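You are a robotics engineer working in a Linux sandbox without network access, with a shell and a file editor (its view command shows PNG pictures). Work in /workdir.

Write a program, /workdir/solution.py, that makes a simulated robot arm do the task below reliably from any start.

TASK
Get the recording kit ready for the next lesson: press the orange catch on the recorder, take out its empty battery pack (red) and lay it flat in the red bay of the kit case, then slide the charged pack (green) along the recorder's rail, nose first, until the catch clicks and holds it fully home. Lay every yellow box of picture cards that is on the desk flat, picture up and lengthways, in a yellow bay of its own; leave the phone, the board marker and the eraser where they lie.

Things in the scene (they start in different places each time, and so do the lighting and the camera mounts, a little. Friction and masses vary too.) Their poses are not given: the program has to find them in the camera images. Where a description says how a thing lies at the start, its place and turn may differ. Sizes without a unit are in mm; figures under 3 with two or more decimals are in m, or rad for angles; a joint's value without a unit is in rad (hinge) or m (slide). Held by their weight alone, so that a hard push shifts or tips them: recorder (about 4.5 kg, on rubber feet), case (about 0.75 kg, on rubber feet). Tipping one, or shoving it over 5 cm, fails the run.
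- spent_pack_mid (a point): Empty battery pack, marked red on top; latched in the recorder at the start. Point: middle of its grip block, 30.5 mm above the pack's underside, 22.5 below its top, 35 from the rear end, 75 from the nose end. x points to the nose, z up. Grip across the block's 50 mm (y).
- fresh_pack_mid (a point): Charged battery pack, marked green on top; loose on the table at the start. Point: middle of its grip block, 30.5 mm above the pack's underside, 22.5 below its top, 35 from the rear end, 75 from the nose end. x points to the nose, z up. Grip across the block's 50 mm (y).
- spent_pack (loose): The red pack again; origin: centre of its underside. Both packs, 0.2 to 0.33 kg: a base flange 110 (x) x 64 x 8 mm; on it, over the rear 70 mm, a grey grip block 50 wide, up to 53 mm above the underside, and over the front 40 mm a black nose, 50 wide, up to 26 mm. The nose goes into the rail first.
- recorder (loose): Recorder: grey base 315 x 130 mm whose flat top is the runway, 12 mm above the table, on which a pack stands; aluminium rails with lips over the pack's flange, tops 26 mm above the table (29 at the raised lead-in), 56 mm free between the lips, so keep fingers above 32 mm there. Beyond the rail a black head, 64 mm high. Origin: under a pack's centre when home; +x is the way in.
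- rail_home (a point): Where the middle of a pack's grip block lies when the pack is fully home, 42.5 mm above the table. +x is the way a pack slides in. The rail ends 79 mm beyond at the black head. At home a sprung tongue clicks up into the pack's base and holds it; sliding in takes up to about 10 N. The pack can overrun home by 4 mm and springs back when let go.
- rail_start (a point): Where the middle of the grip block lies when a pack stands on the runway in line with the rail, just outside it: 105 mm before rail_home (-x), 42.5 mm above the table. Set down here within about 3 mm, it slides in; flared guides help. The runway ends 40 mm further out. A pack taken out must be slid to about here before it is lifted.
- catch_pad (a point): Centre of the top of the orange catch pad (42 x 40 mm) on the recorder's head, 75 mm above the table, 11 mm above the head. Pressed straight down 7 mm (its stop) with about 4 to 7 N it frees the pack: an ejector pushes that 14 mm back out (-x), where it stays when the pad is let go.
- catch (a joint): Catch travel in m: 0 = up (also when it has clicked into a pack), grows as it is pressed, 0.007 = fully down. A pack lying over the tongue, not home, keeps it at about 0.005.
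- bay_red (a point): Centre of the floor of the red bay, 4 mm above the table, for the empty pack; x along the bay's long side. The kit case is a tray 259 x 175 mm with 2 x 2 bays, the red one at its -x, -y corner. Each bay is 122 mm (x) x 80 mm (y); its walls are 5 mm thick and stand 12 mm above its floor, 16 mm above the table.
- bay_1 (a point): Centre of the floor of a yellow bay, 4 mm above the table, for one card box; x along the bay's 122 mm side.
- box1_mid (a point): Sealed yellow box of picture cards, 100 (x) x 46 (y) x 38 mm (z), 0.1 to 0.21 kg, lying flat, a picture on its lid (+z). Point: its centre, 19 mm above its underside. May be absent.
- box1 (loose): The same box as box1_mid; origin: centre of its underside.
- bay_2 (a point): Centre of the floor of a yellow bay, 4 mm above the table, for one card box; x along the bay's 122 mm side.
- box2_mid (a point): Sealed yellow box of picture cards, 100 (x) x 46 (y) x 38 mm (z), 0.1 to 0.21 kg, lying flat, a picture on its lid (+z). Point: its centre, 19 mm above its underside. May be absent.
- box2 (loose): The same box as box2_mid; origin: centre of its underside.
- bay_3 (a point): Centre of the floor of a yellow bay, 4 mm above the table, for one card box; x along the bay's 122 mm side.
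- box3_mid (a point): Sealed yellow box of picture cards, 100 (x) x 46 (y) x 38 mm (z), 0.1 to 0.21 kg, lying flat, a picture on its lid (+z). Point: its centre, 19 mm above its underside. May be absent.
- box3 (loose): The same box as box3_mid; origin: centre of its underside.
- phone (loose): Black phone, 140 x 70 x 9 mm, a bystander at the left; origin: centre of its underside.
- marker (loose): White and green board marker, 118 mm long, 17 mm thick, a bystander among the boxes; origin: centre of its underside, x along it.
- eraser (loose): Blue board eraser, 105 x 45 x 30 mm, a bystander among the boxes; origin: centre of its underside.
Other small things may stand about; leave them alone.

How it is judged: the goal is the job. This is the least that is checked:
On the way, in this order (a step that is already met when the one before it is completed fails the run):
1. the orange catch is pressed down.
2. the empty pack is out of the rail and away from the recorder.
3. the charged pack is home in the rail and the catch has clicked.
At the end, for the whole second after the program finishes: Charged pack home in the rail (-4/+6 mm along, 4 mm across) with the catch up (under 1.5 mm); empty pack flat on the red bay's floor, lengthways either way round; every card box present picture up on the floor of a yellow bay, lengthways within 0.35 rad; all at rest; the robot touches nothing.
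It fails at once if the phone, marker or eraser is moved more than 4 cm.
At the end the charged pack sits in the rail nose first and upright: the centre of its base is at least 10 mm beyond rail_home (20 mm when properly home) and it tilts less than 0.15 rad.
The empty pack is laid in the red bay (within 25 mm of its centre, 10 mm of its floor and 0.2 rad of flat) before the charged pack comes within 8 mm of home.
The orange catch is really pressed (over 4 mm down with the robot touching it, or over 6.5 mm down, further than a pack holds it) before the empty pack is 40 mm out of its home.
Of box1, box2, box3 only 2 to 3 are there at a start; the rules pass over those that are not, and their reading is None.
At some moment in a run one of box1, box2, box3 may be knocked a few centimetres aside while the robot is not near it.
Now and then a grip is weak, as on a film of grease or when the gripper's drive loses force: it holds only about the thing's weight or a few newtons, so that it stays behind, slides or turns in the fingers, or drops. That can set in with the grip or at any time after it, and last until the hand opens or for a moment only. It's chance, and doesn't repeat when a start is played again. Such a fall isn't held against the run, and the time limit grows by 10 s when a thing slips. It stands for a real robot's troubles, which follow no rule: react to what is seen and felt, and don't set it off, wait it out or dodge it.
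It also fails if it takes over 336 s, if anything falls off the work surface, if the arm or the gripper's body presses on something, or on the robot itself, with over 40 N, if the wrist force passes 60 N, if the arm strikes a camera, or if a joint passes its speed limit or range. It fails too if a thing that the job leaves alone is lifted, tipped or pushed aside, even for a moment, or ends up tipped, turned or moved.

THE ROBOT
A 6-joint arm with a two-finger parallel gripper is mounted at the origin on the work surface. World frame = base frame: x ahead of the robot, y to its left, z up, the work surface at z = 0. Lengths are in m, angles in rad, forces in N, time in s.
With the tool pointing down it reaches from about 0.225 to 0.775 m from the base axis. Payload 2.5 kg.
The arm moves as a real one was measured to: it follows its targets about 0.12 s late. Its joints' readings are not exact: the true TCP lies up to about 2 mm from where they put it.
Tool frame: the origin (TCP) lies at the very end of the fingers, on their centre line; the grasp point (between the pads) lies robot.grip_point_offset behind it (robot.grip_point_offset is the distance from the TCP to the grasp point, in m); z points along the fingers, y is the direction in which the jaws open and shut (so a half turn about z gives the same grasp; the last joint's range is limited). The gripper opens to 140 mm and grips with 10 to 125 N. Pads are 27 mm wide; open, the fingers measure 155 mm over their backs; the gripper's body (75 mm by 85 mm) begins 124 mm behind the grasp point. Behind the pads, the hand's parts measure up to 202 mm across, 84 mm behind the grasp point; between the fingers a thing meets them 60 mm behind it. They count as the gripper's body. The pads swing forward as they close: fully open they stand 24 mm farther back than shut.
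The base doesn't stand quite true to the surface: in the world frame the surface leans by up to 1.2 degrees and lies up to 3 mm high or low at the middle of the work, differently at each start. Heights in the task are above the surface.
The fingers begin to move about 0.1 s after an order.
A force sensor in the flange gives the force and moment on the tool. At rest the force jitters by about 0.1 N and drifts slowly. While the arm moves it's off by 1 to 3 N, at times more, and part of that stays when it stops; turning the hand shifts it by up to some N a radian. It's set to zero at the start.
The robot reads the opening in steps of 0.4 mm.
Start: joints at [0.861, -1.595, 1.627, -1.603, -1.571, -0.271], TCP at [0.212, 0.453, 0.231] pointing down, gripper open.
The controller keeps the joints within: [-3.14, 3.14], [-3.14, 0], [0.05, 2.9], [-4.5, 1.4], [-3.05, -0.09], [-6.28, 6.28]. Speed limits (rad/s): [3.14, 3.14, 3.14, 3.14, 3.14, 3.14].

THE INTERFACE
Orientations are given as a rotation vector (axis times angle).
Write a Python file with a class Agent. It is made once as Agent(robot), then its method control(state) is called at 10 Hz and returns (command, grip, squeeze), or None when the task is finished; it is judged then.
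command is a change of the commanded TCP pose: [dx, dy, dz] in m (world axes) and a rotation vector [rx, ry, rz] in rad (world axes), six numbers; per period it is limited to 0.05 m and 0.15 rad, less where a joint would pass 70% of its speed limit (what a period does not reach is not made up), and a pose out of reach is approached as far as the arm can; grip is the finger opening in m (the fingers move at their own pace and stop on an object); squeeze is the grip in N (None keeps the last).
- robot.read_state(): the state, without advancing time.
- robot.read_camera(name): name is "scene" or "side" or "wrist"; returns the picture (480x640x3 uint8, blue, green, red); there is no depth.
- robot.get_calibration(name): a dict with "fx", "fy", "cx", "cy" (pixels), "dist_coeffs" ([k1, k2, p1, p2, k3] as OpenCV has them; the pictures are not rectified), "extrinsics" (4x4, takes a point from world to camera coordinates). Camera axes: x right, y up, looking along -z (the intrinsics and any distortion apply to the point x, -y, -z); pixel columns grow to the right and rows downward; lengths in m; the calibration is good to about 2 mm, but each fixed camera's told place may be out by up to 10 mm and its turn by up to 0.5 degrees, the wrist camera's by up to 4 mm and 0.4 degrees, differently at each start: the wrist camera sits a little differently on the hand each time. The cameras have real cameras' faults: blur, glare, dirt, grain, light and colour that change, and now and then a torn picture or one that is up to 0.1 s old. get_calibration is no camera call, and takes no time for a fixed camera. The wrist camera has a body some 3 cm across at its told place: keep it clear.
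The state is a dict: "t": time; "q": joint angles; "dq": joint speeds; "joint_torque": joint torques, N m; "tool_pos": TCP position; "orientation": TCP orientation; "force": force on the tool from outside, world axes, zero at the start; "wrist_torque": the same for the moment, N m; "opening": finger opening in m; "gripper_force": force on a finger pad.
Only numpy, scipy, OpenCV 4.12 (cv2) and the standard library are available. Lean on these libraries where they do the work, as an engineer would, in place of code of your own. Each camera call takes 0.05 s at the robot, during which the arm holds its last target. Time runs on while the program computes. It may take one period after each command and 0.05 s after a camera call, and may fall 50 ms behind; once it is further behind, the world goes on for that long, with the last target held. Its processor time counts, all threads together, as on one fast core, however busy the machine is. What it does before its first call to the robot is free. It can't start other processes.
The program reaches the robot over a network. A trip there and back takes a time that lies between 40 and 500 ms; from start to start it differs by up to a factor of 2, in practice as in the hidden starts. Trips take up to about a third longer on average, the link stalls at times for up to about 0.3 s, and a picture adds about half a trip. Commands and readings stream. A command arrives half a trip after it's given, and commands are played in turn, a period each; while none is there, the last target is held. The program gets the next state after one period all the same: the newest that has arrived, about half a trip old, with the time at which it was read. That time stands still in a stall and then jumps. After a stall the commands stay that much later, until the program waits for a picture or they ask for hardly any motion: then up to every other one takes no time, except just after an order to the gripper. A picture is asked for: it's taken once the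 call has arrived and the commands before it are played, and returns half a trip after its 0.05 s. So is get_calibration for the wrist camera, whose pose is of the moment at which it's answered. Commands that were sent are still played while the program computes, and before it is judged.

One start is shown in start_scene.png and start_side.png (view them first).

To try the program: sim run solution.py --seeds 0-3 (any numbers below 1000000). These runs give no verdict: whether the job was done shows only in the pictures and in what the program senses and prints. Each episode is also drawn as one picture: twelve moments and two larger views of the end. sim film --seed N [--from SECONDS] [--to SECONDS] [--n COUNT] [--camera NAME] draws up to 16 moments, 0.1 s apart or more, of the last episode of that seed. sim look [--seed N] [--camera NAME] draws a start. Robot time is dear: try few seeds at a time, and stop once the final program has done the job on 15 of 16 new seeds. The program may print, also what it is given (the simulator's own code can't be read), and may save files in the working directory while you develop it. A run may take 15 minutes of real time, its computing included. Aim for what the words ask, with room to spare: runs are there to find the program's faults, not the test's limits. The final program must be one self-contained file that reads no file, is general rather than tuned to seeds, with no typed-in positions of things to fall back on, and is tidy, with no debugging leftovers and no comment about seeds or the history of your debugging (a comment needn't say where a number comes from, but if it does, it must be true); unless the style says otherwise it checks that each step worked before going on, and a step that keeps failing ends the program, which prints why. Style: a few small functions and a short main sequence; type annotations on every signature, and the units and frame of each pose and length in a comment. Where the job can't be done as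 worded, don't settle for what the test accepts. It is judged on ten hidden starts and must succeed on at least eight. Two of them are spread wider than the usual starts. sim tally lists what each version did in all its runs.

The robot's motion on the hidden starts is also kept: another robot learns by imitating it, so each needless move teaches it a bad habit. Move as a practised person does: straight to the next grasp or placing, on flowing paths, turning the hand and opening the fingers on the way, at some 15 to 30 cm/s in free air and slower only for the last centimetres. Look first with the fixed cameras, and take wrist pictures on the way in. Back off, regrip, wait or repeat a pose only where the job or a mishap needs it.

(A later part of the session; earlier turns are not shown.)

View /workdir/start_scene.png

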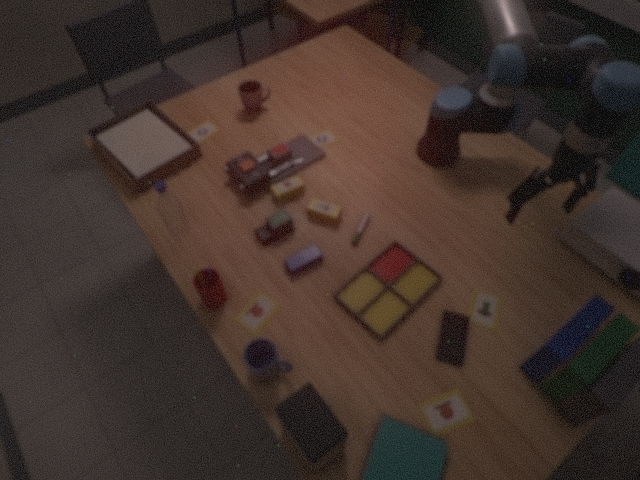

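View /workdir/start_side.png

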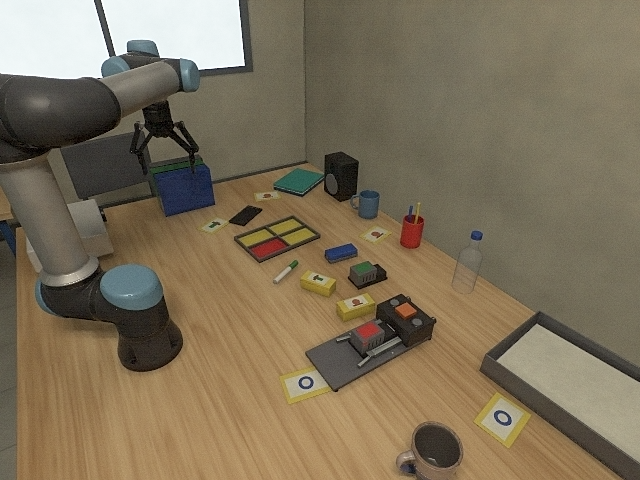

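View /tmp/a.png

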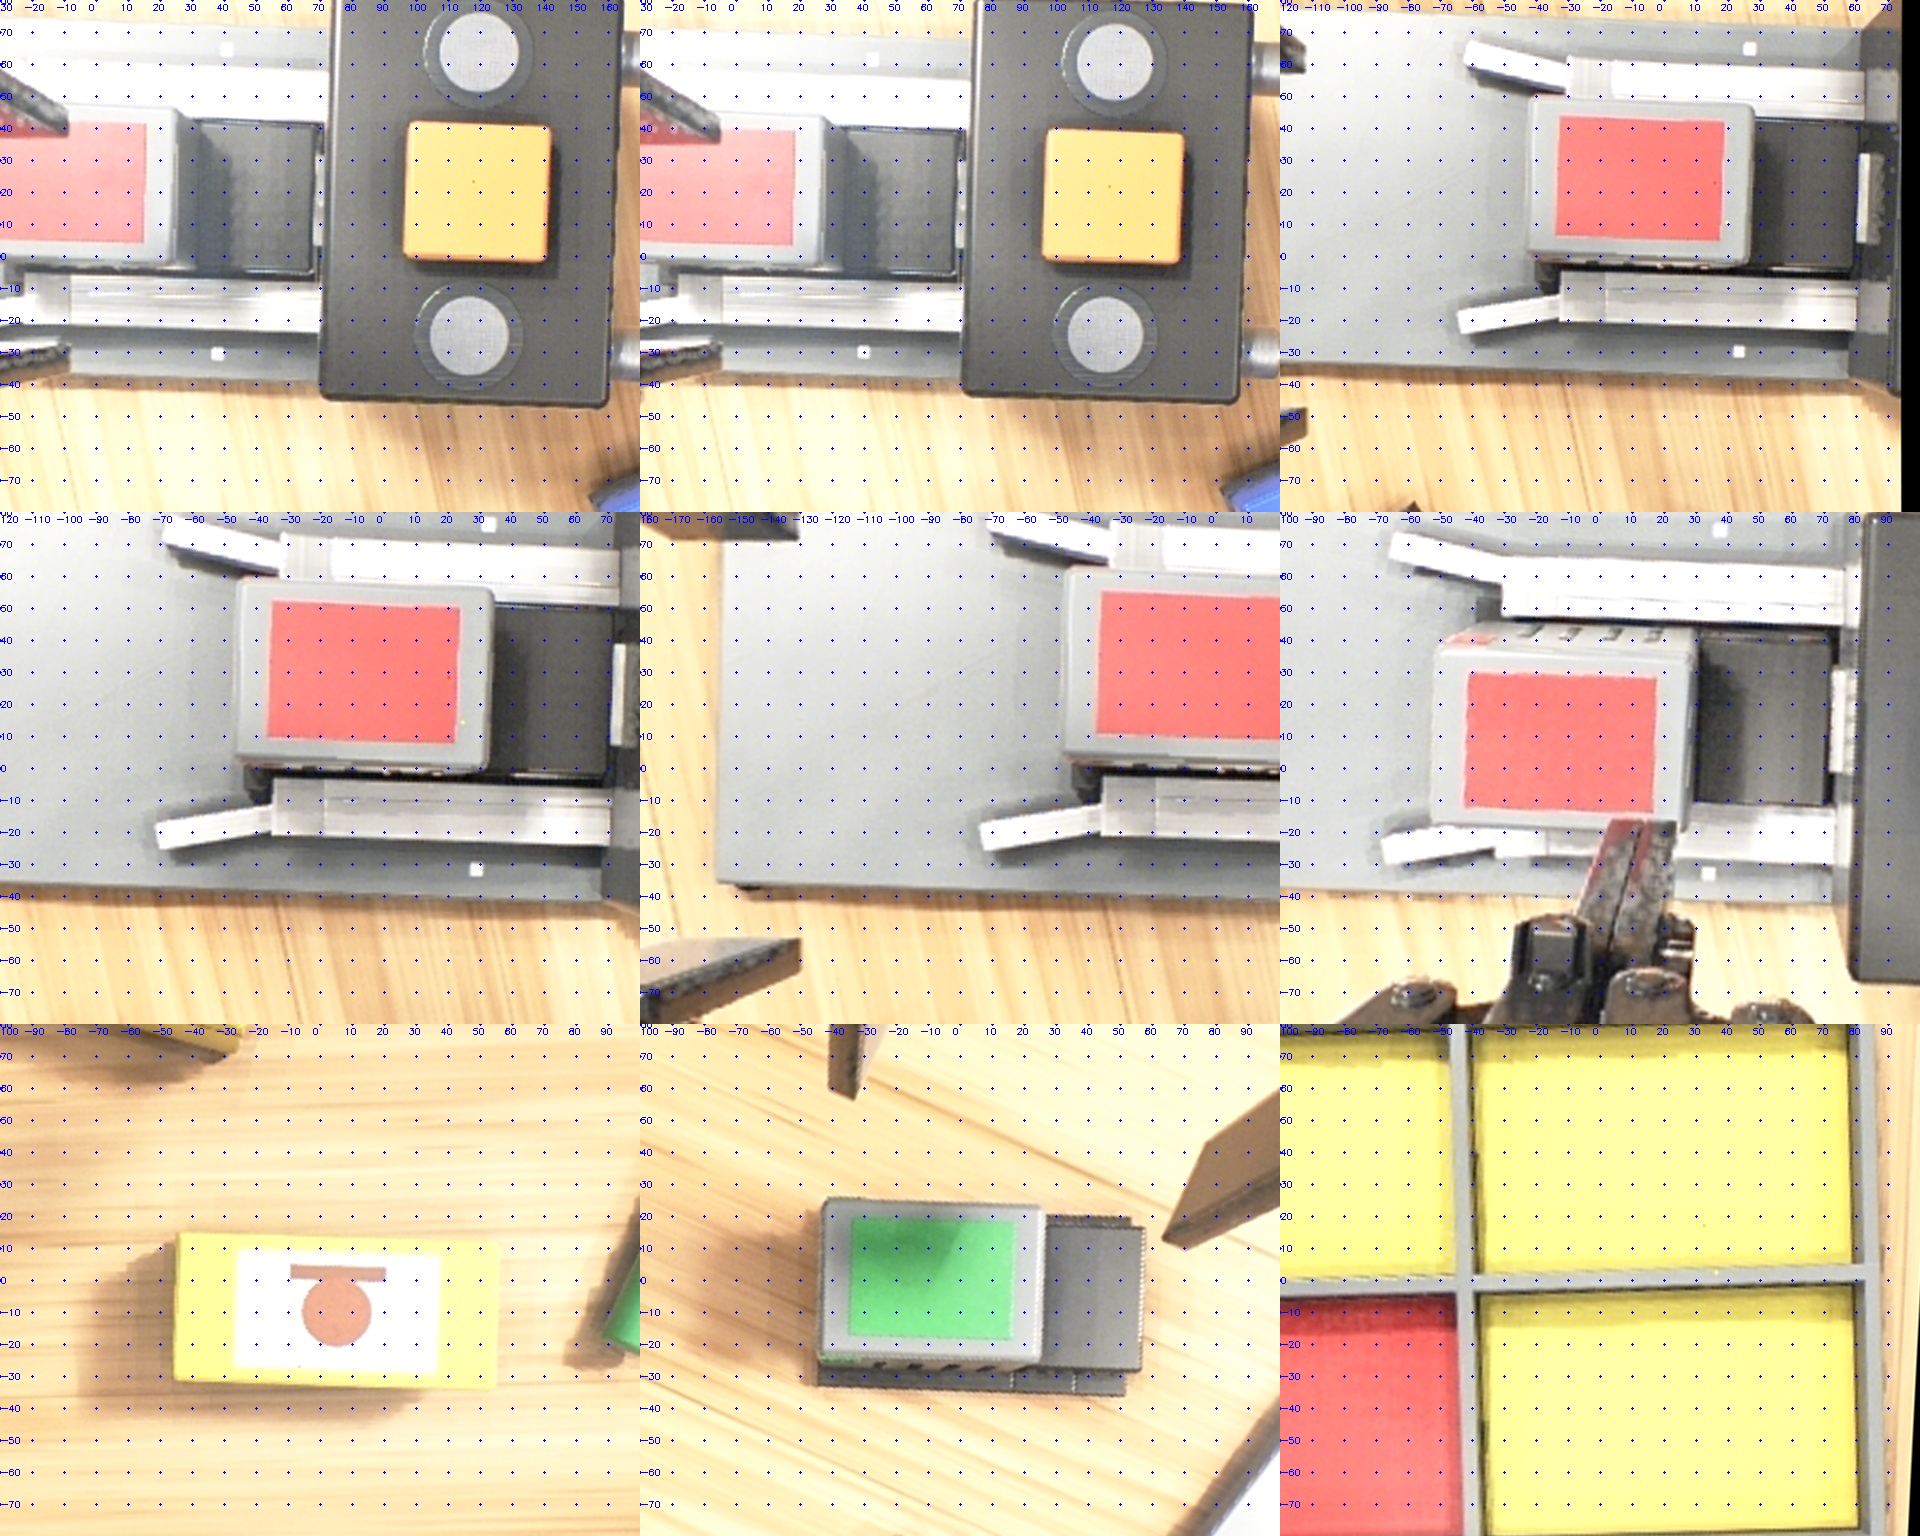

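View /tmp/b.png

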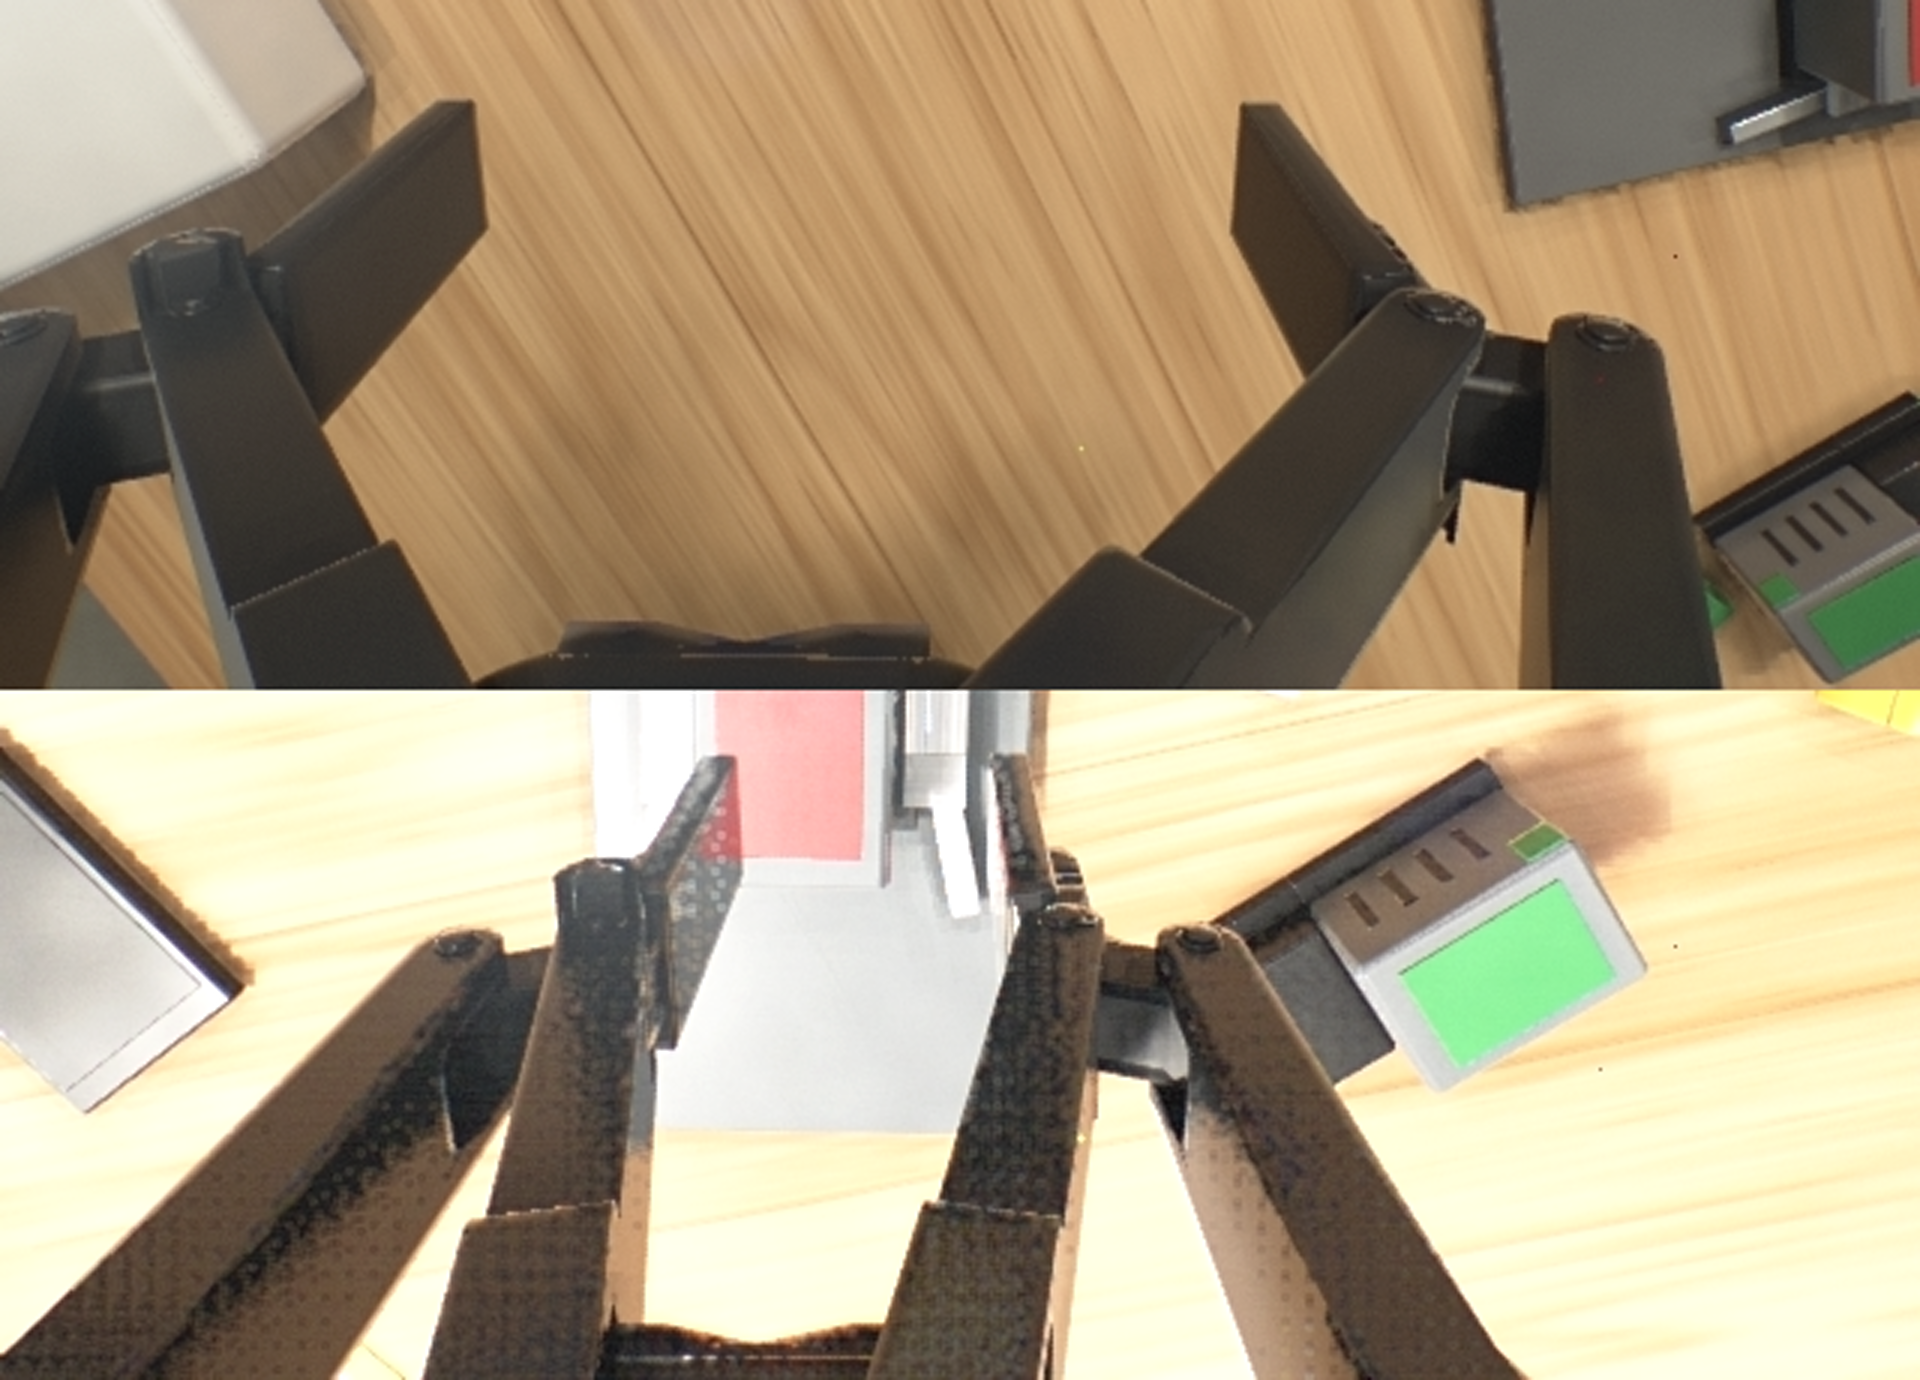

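```bash
cd /workdir; cat > dev/p1.py <<'E'
"""Swap the recorder's battery pack and put the card boxes into the kit case.

Lengths are in m, angles in rad, forces in N and times in s, unless a comment says mm.
A pose is a 4x4 matrix that takes points from a thing's own frame into one of these frames:
  world  the robot's base frame;
  table  the world frame, leaned and raised so that z = 0 is the work surface;
  hand   origin at the TCP, z up along the fingers, y across the jaws, x towards the wrist camera.
Things are modelled as coloured cuboids. Template matching finds them roughly; fitting the
models' edges to wrist pictures fixes their poses, the camera's mount and the table's lean.
"""
from collections.abc import Callable, Generator, Sequence
from typing import Any, NamedTuple

import cv2
import numpy as np
from scipy import ndimage
from scipy.linalg import block_diag
from scipy.spatial.transform import Rotation

Array = np.ndarray


class StepFailed(Exception):
    """A step keeps failing; the message says why."""


# ---------------------------------------------------------------- geometry

def pose_of(x: float = 0, y: float = 0, z: float = 0,
            yaw: float = 0, pitch: float = 0, roll: float = 0) -> Array:
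    """Pose from a position (m) and turns (rad) about z, the new y and the new x."""
    pose = np.eye(4)
    pose[:3, :3] = Rotation.from_euler("ZYX", [yaw, pitch, roll]).as_matrix()
    pose[:3, 3] = x, y, z
    return pose


def coordinates(pose: Array) -> Array:
    """The inverse of pose_of: x, y, z (m), yaw, pitch, roll (rad)."""
    return np.r_[pose[:3, 3], Rotation.from_matrix(pose[:3, :3]).as_euler("ZYX")]


def apply(pose: Array, points: Array) -> Array:
    """Points (m) of a pose's own frame, in the frame the pose is given in."""
    return points @ pose[:3, :3].T + pose[:3, 3]


def relative(frame: Array, pose: Array) -> Array:
    """The pose as seen from `frame`; both are given in one common frame."""
    return np.linalg.inv(frame) @ pose


def tilt(pose: Array) -> float:
    """Angle (rad) between the pose's z axis and that of the frame it is given in."""
    return float(np.arccos(np.clip(pose[2, 2], -1, 1)))


def heading(pose: Array) -> float:
    """Direction (rad) of the pose's x axis about the z axis of the frame it is given in."""
    return float(np.arctan2(pose[1, 0], pose[0, 0]))


# ---------------------------------------------------------------- models

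WOOD, GREY, BLACK, WHITE = (100, 140, 185), (105, 105, 108), (42, 42, 45), (200, 200, 205)  # BGR
RED, GREEN, BLUE = (50, 50, 190), (75, 155, 60), (150, 70, 45)
YELLOW, ORANGE, METAL = (55, 175, 195), (45, 115, 220), (165, 165, 168)


class Model:
    """Coloured cuboids, each given as (x0, x1, y0, y1, z0, z1, colour), mm in the thing's frame.

    The last cuboid is the coloured mark by which the thing is sought.
    """

    def __init__(self, *cuboids: tuple) -> None:
        self.cuboids = cuboids
        bounds = np.array([c[:6] for c in cuboids]) / 1000
        self.low, self.high = bounds[:, ::2], bounds[:, 1::2]  # m, own frame, as all below
        self.colours = np.float32([c[6] for c in cuboids])
        self.size = self.high.max(0) - self.low.min(0)
        self.centre = self.low.min(0) + self.size / 2
        self.mark = (self.low[-1] + self.high[-1]) / 2

    def edges(self) -> tuple[Array, Array]:
        """Points along all edges (m, own frame) and the edges' directions."""
        step = max(0.003, self.size.max() / 50)
        points, directions = [], []
        for low, high in zip(self.low, self.high):
            for axis in range(3):
                along = np.arange(low[axis] + 0.003, high[axis] - 0.002, step)
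                for corner in ((0, 0, 0), (0, 0, 1), (0, 1, 0), (0, 1, 1)):
                    line = np.tile(np.where(np.roll(corner, axis), high, low), (len(along), 1))
                    line[:, axis] = along
                    points.append(line)
                    directions.append(np.tile(np.eye(3)[axis], (len(along), 1)))
        return np.vstack(points), np.vstack(directions)


PACK = ((-55, 55, -32, 32, 0, 8, BLACK), (15, 55, -25, 25, 8, 26, BLACK),
        (-55, 15, -25, 25, 8, 53, GREY))
SPENT_PACK = Model(*PACK, (-46, 6, -19, 19, 53, 53.3, RED))
FRESH_PACK = Model(*PACK, (-46, 6, -19, 19, 53, 53.3, GREEN))
RECORDER = Model((-165, 150, -65, 65, 3, 12, GREY), (59, 150, -65, 65, 12, 64, BLACK),
                 (-45, 59, 28, 45, 12, 26, METAL), (-45, 59, -45, -28, 12, 26, METAL),
                 (84, 126, -20, 20, 64, 75, ORANGE))
LOADED_RECORDER = Model(*RECORDER.cuboids, *SPENT_PACK.cuboids)
CASE = Model(*[(x - 2.5, x + 2.5, -87.5, 87.5, 1, 16, GREY) for x in (-127, 0, 127)],
             *[(-129.5, 129.5, y - 2.5, y + 2.5, 1, 16, GREY) for y in (-85, 0, 85)],
             (2.5, 124.5, 2.5, 82.5, 3, 4, YELLOW), (2.5, 124.5, -82.5, -2.5, 3, 4, YELLOW),
             (-124.5, -2.5, 2.5, 82.5, 3, 4, YELLOW), (-124.5, -2.5, -82.5, -2.5, 3, 4, RED))
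BOX = Model((-32, 32, -19, 19, 38, 38.3, WHITE), (-50, 50, -23, 23, 0, 38, YELLOW))
LOOSE_CARD = Model((-40, 40, -27, 27, 1, 1.3, WHITE), (-52, 52, -37, 37, 0, 1, YELLOW))
ERASER = Model((-52.5, 52.5, -22.5, 22.5, 0, 30, BLUE))


class Thing:
    """A model and where it is believed to lie."""

    def __init__(self, name: str, model: Model, pose: Array) -> None:
        self.name, self.model = name, model
        self.pose = pose  # m, table frame

    def centre(self) -> Array:
        """Middle of the thing, m in the table frame."""
        return apply(self.pose, self.model.centre)


def tip_setback(opening: float) -> float:
    """How far (m) the fingertips stand behind the TCP at an opening (m)."""
    return 0.0999 - float(np.sqrt(0.1 ** 2 - (opening / 2 - 0.0049) ** 2))


def hand_models(opening: float) -> tuple[Model, Model]:
    """The pads, and a rough hull of the linkage behind them, in the hand frame; opening in m."""
    y, z = 500 * opening, 1000 * tip_setback(opening)  # mm
    pads = [(-13.5, 13.5, a, a + 6, z, z + 65, BLACK) for a in (y, -y - 6)]
    links = [(-22, 22, a, a + 55, z + 52, 110, BLACK) for a in (y - 3, -y - 52)]
    roots = [(-22, 22, a, a + 70, 100, 190, BLACK) for a in (y / 2 - 5, -y / 2 - 65)]
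    return Model(*pads), Model(*links, *roots, (-38, 38, -45, 45, 140, 190, BLACK))


def cast(things: Sequence[Thing], origin: Array, targets: Array) -> tuple[Array, Array]:
    """Trace rays from origin through targets (m, table frame).

    Returns where each ray first meets a thing (1 = at its target, inf = never) and the colour.
    """
    depth = np.full(len(targets), np.inf, np.float32)
    colour = np.tile(np.float32(WOOD), (len(targets), 1))
    for thing in things:
        turn, model = thing.pose[:3, :3], thing.model
        start = (origin - thing.pose[:3, 3]) @ turn
        slope = np.float32(1 / (turn.T @ (targets - origin).T + 1e-12))
        a = np.float32(model.low - start)[:, :, None] * slope
        b = np.float32(model.high - start)[:, :, None] * slope
        entry = np.minimum(a, b).max(1)
        entry[entry > np.maximum(a, b).min(1)] = np.inf
        nearer = entry.min(0) < depth
        depth[nearer] = entry[:, nearer].min(0)
        colour[nearer] = model.colours[entry[:, nearer].argmin(0)]
    return depth, colour


# ---------------------------------------------------------------- finding things roughly

class View(NamedTuple):
    """A picture and what is needed to project into it."""
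    image: Array  # float32 BGR
    lens: dict
    camera: Array  # pose, m, table frame; looks along -z
    hand: tuple[Thing, ...] = ()  # pads and linkage, in a wrist picture


def project(lens: dict, points: Array) -> Array:
    """Pixels (column, row) of points given in m in the camera frame."""
    k1, k2, p1, p2, k3 = lens["dist_coeffs"]
    x, y = points[..., 0] / -points[..., 2], points[..., 1] / points[..., 2]
    r2 = np.minimum(x * x + y * y, 1.5)  # the polynomial would fold far points into the picture
    radial = 1 + r2 * (k1 + r2 * (k2 + r2 * k3)) + 2 * (p1 * y + p2 * x)
    return np.stack([lens["fx"] * (x * radial + p2 * r2) + lens["cx"],
                     lens["fy"] * (y * radial + p1 * r2) + lens["cy"]], -1)


def features(image: Array) -> Array:
    """Brightness and two hues of BGR values, scaled so that the lighting matters little."""
    b, g, r = np.moveaxis(image + 4, -1, 0)
    total = b + g + r
    return np.stack([0.18 * np.log(total), 1.5 * (2 * g - r - b) / total, (r - b) / total], -1)


def level_grid(centre: Array, count: int, cell: float) -> Array:
    """Level square of points `cell` m apart, `count` to each side of centre (m, table frame)."""
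    x, y = np.mgrid[-count:count + 1, -count:count + 1] * cell
    return np.dstack([x, y, 0 * x]) + centre


def rectify(view: View, grid: Array) -> Array:
    """The picture's features at a grid of points (m, table frame); hidden parts are left plain."""
    pixels = np.float32(project(view.lens, apply(np.linalg.inv(view.camera), grid)))
    middle = len(grid) // 2
    pitch = np.linalg.norm(pixels[middle, middle] - pixels[middle + 1, middle + 1]) / 1.4
    smooth = cv2.blur(view.image, (int(pitch) | 1,) * 2)
    patch = cv2.remap(smooth, pixels, None, cv2.INTER_LINEAR, borderValue=(np.nan,) * 3)
    hidden = np.isfinite(cast(view.hand, view.camera[:3, 3], grid.reshape(-1, 3))[0])
    hidden = hidden.reshape(grid.shape[:2]) | np.isnan(patch[..., 0])
    patch[hidden] = WOOD if hidden.all() else np.median(patch[~hidden], axis=0)
    return features(cv2.GaussianBlur(patch, (3, 3), 0.7))


def match(model: Model, guesses: Sequence[Array], radius: float, views: Sequence[View],
          others: Sequence[Thing]) -> tuple[float, Array]:
    """Slide renderings of the guessed poses (table frame) up to `radius` m over the pictures.

    The guesses share the place of the model's mark. Returns the best correlation and its pose.
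    """
    pivot = apply(guesses[0], model.mark)
    reach = np.linalg.norm((model.size / 2 + abs(model.centre - model.mark))[:2]) + 0.015
    cell = min(reach / 18, 0.008)
    count, slide = int(reach / cell), int(np.ceil(radius / cell))
    grid = level_grid(pivot, count, cell)
    rays, shifts = grid.reshape(-1, 3), level_grid(np.zeros(3), slide, cell)
    scores = np.zeros((len(guesses), *shifts.shape[:2]))
    for view in views:
        seen = rectify(view, level_grid(pivot, count + slide, cell))
        backdrop = cast(others, view.camera[:3, 3], rays)[1]
        for score, guess in zip(scores, guesses):
            depth, colour = cast([Thing("", model, guess)], view.camera[:3, 3], rays)
            inside = np.isfinite(depth)
            drawn = np.where(inside[:, None], colour, backdrop).reshape(grid.shape)
            template = features(cv2.GaussianBlur(drawn, (3, 3), 0.8))
            mask = cv2.dilate(np.uint8(inside).reshape(grid.shape[:2]), np.ones((5, 5), np.uint8))
            found = cv2.matchTemplate(seen, template, cv2.TM_CCOEFF_NORMED, mask=mask)
            score += np.where(abs(found) <= 1, found, 0) / len(views)
    for twin in (thing for thing in others if thing.model is model):
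        scores[:, np.linalg.norm(pivot + shifts - twin.centre(), axis=2) < 0.035] = -1
    best, i, j = np.unravel_index(scores.argmax(), scores.shape)
    return float(scores.max()), pose_of(*shifts[i, j]) @ guesses[best]


def turned(model: Model, pose: Array, angles: Array) -> list[Array]:
    """The pose (table frame) turned by each angle (rad) about the vertical through the mark."""
    pivot = apply(pose, model.mark)
    centred = pose_of(*-pivot) @ pose
    return [pose_of(*pivot, angle) @ centred for angle in angles]


def search(model: Model, guess: Array, radius: float, views: Sequence[View],
           others: Sequence[Thing]) -> tuple[float, Array]:
    """Best correlation and pose (table frame) at any heading within `radius` m of the guess."""
    span = np.pi if model in (BOX, LOOSE_CARD, ERASER) else 2 * np.pi
    guess = match(model, turned(model, guess, np.arange(0, span, np.pi / 8)), radius, views, others)[1]
    return match(model, turned(model, guess, np.linspace(-0.18, 0.18, 7)), 0.012, views, others)


def colour_spots(model: Model, views: Sequence[View], others: Sequence[Thing]) -> Array:
    """Places within reach (m, table frame) that have the colour of the model's mark, best first."""
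    cell = 0.008
    grid = level_grid(np.array([0.5, 0, model.mark[2]]), 80, cell)
    hue = (features(model.colours[-1]) - features(np.float32(WOOD)))[1:]
    response = sum(rectify(view, grid)[..., 1:] @ hue for view in views)
    blur = 0.3 * np.mean((model.high[-1] - model.low[-1])[:2]) / cell
    free = (abs(np.hypot(grid[..., 0], grid[..., 1]) - 0.53) < 0.31) & (grid[..., 0] > 0.1)
    for thing in others:
        local = apply(np.linalg.inv(thing.pose), grid) - thing.model.centre
        free &= (abs(local) > thing.model.size / 2 + 0.012)[..., :2].any(-1)
    response = ndimage.gaussian_filter((response - np.median(response[free])) * free, blur)
    peaks = free & (response == ndimage.maximum_filter(response, 7))
    peaks &= response > 0.25 * response.max()
    return grid[peaks][np.argsort(-response[peaks])]


def sightings(model: Model, count: int, views: Sequence[View],
              others: Sequence[Thing]) -> list[tuple[float, Array]]:
    """Correlations and poses (table frame) of the model at its likeliest places, best first."""
    found = [search(model, pose_of(*(spot - model.mark)), 0.03, views, others)
             for spot in colour_spots(model, views, others)[:count]]
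    return sorted(found, key=lambda sighting: -sighting[0])
E
cat > dev/viz.py <<'E'
import cv2,numpy as np
def draw(S,view,things,scale=1,im=None):
    if im is None:
        im=view.image; im=np.uint8(np.clip(im*max(1,130/np.median(im[...,2])),0,255)); im=cv2.resize(im,None,fx=scale,fy=scale,interpolation=cv2.INTER_CUBIC)
    for t in things:
        P=S.apply(t.pose,t.model.edges()[0]); d=S.cast([t],view.camera[:3,3],P)[0]
        for u in S.project(view.lens,S.apply(np.linalg.inv(view.camera),P[d>.998])):
            u=np.round((u+.5)*scale-.5).astype(int)
            if 0<=u[0]<im.shape[1] and 0<=u[1]<im.shape[0]: im[u[1]:u[1]+1+(scale>2),u[0]:u[0]+1+(scale>2)]=(255,0,255)
    return im
def sheet(ims,n,f):
    ims=list(ims)+[ims[0]*0]*(-len(ims)%n)
    cv2.imwrite(f,np.vstack([np.hstack(ims[i:i+n]) for i in range(0,len(ims),n)]))
E
cat > dev/t1.py <<'E'
import os; os.environ['OPENBLAS_NUM_THREADS']='1'
import pickle,time,p1 as S,viz,numpy as np,cv2
from p1 import *
cv2.setNumThreads(1)
ims=[]
for s in range(16):
    d=pickle.load(open(f'../data/start{s}.pkl','rb'))
    V=[View(np.float32(d[c][0]),d[c][1],np.linalg.inv(d[c][1]['extrinsics'])) for c in ('scene','side')]
    T=[];out='';t0=time.time()
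    for n,m,k in [('case',CASE,3),('rec',LOADED_RECORDER,4),('fresh',FRESH_PACK,4),('er',ERASER,3),('box',BOX,7)]:
        sp=colour_spots(m,V,T)
        f=sightings(m,k,V,T); out+=f' {n} '+' '.join('%.2f#%d'%(a,np.linalg.norm(sp-apply(p,m.mark),axis=1).argmin()) for a,p in f)
        if n!='box': T.append(Thing(n,m,f[0][1]))
        else:
            out+=' card '+' '.join('%.2f'%search(LOOSE_CARD,p,.04,V,T)[0] for a,p in f)
            T+=[Thing(n,m,p) for a,p in f if a>.55]
    print(s,round(time.time()-t0,2),out)
    ims.append(viz.draw(S,V[1],T,1.5)[270:630,270:750])
viz.sheet(ims,4,'/tmp/a.png')
E
cd dev; python3 t1.py
```

View /tmp/a.png

```text
0 3.88  case 0.95#0 rec 0.71#1 0.24#3 0.22#0 0.15#2 fresh 0.84#0 0.46#2 0.32#1 er 0.80#0 0.44#1 box 0.76#1 0.76#1 0.76#2 0.76#3 0.34#4 0.22#5 0.18#6 card 0.25 0.25 0.22 0.22 0.33 0.50 0.50
1 4.0  case 0.90#0 rec 0.79#0 0.61#1 0.44#3 0.20#2 fresh 0.75#0 0.37#2 0.34#3 0.21#1 er 0.77#0 0.51#1 0.44#2 box 0.64#2 0.63#4 0.63#3 0.61#0 0.59#5 0.51#1 0.25#6 card 0.38 0.30 0.38 0.32 0.46 0.46 0.24
2 4.22  case 0.89#0 rec 0.62#0 0.54#1 0.29#2 0.25#3 fresh 0.68#0 0.43#1 0.28#2 0.25#3 er 0.74#0 0.37#2 0.34#1 box 0.73#3 0.73#3 0.72#1 0.72#1 0.71#4 0.71#4 0.19#6 card 0.26 0.26 0.32 0.32 0.40 0.40 0.34
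3 4.67  case 0.85#0 0.35#2 0.35#1 rec 0.60#1 0.50#3 0.25#2 0.21#0 fresh 0.61#0 0.30#3 0.25#1 0.23#2 er 0.73#0 0.53#1 0.34#2 box 0.69#2 0.68#2 0.64#0 0.61#3 0.61#3 0.34#5 0.19#6 card 0.37 0.36 0.26 0.22 0.22 0.24 0.39
4 4.08  case 0.87#0 rec 0.67#1 0.31#2 0.24#0 0.19#3 fresh 0.79#0 0.35#3 0.27#2 0.18#1 er 0.74#0 0.60#1 box 0.72#0 0.71#1 0.70#3 0.70#3 0.38#5 0.27#4 0.22#6 card 0.43 0.45 0.18 0.18 0.42 0.53 0.53
5 3.83  case 0.80#0 0.41#2 0.39#1 rec 0.73#0 0.48#3 0.41#2 0.25#1 fresh 0.79#0 0.28#1 er 0.60#0 0.27#1 box 0.72#2 0.72#2 0.70#0 0.30#4 0.27#3 card 0.33 0.33 0.38 0.60 0.31
6 4.08  case 0.90#0 rec 0.63#1 0.23#0 0.23#3 0.09#2 fresh 0.78#0 0.33#1 0.33#2 0.31#3 er 0.67#0 0.29#1 box 0.74#3 0.74#3 0.72#1 0.68#0 0.32#5 0.29#4 0.27#6 card 0.40 0.41 0.29 0.28 0.63 0.35 0.30
7 4.49  case 0.83#0 0.32#1 rec 0.57#2 0.52#1 0.28#3 0.25#0 fresh 0.76#0 0.37#1 0.28#2 0.14#3 er 0.73#0 0.33#2 0.27#1 box 0.75#4 0.75#4 0.72#3 0.71#3 0.65#1 0.44#6 0.29#2 card 0.27 0.24 0.27 0.27 0.35 0.46 0.27
8 4.0  case 0.94#0 0.20#1 rec 0.73#0 0.30#2 0.24#1 fresh 0.82#0 0.33#2 0.24#3 0.19#1 er 0.77#0 0.51#1 0.40#2 box 0.66#0 0.65#0 0.65#2 0.27#5 0.25#3 0.24#4 card 0.43 0.44 0.22 0.63 0.15 0.26
9 3.89  case 0.90#0 rec 0.79#0 0.55#2 0.40#3 0.21#1 fresh 0.82#0 0.39#1 0.18#2 er 0.80#0 0.37#1 0.31#2 box 0.74#2 0.74#2 0.66#1 0.66#1 0.41#5 0.35#4 0.28#6 card 0.15 0.15 0.20 0.20 0.48 0.47 0.66
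10 3.48  case 0.96#0 rec 0.68#0 0.33#2 0.21#1 fresh 0.89#0 0.22#1 er 0.74#0 0.34#2 0.33#1 box 0.72#3 0.72#3 0.66#0 0.65#1 0.30#5 0.19#4 0.18#6 card 0.21 0.17 0.33 0.33 0.64 0.16 0.27
11 4.66  case 0.88#0 0.27#1 0.27#2 rec 0.55#0 0.27#3 0.26#2 0.25#1 fresh 0.80#0 0.43#2 0.41#1 0.33#3 er 0.66#1 0.65#0 0.38#2 box 0.72#3 0.71#2 0.70#2 0.66#0 0.28#4 0.27#4 0.24#6 card 0.31 0.28 0.27 0.41 0.27 0.31 0.52
12 3.54  case 0.89#0 rec 0.68#2 0.58#0 0.37#3 0.25#1 fresh 0.76#0 0.62#3 0.41#1 0.13#2 er 0.76#0 0.64#1 box 0.67#2 0.62#0 0.61#1 0.27#4 0.22#3 card 0.27 0.26 0.21 0.36 0.22
13 3.42  case 0.83#0 rec 0.80#0 0.56#3 0.39#2 0.24#1 fresh 0.84#0 0.55#1 er 0.84#0 0.53#1 0.30#2 box 0.80#1 0.80#0 0.75#2 0.75#3 0.30#5 0.19#4 card 0.34 0.34 0.17 0.19 0.64 0.45
14 3.62  case 0.89#0 rec 0.80#0 0.57#1 0.41#3 0.22#2 fresh 0.83#0 0.39#1 er 0.82#0 0.50#1 box 0.72#0 0.71#0 0.67#2 0.67#2 0.29#6 0.27#3 0.24#5 card 0.45 0.45 0.18 0.18 0.46 0.26 0.24
15 4.26  case 0.87#0 0.26#1 rec 0.76#0 0.55#2 0.45#3 0.29#1 fresh 0.78#0 0.48#1 0.30#2 0.21#3 er 0.76#0 0.55#1 box 0.71#0 0.71#1 0.66#4 0.66#3 0.59#2 0.58#6 0.37#5 card 0.33 0.32 0.28 0.28 0.23 0.23 0.48
```

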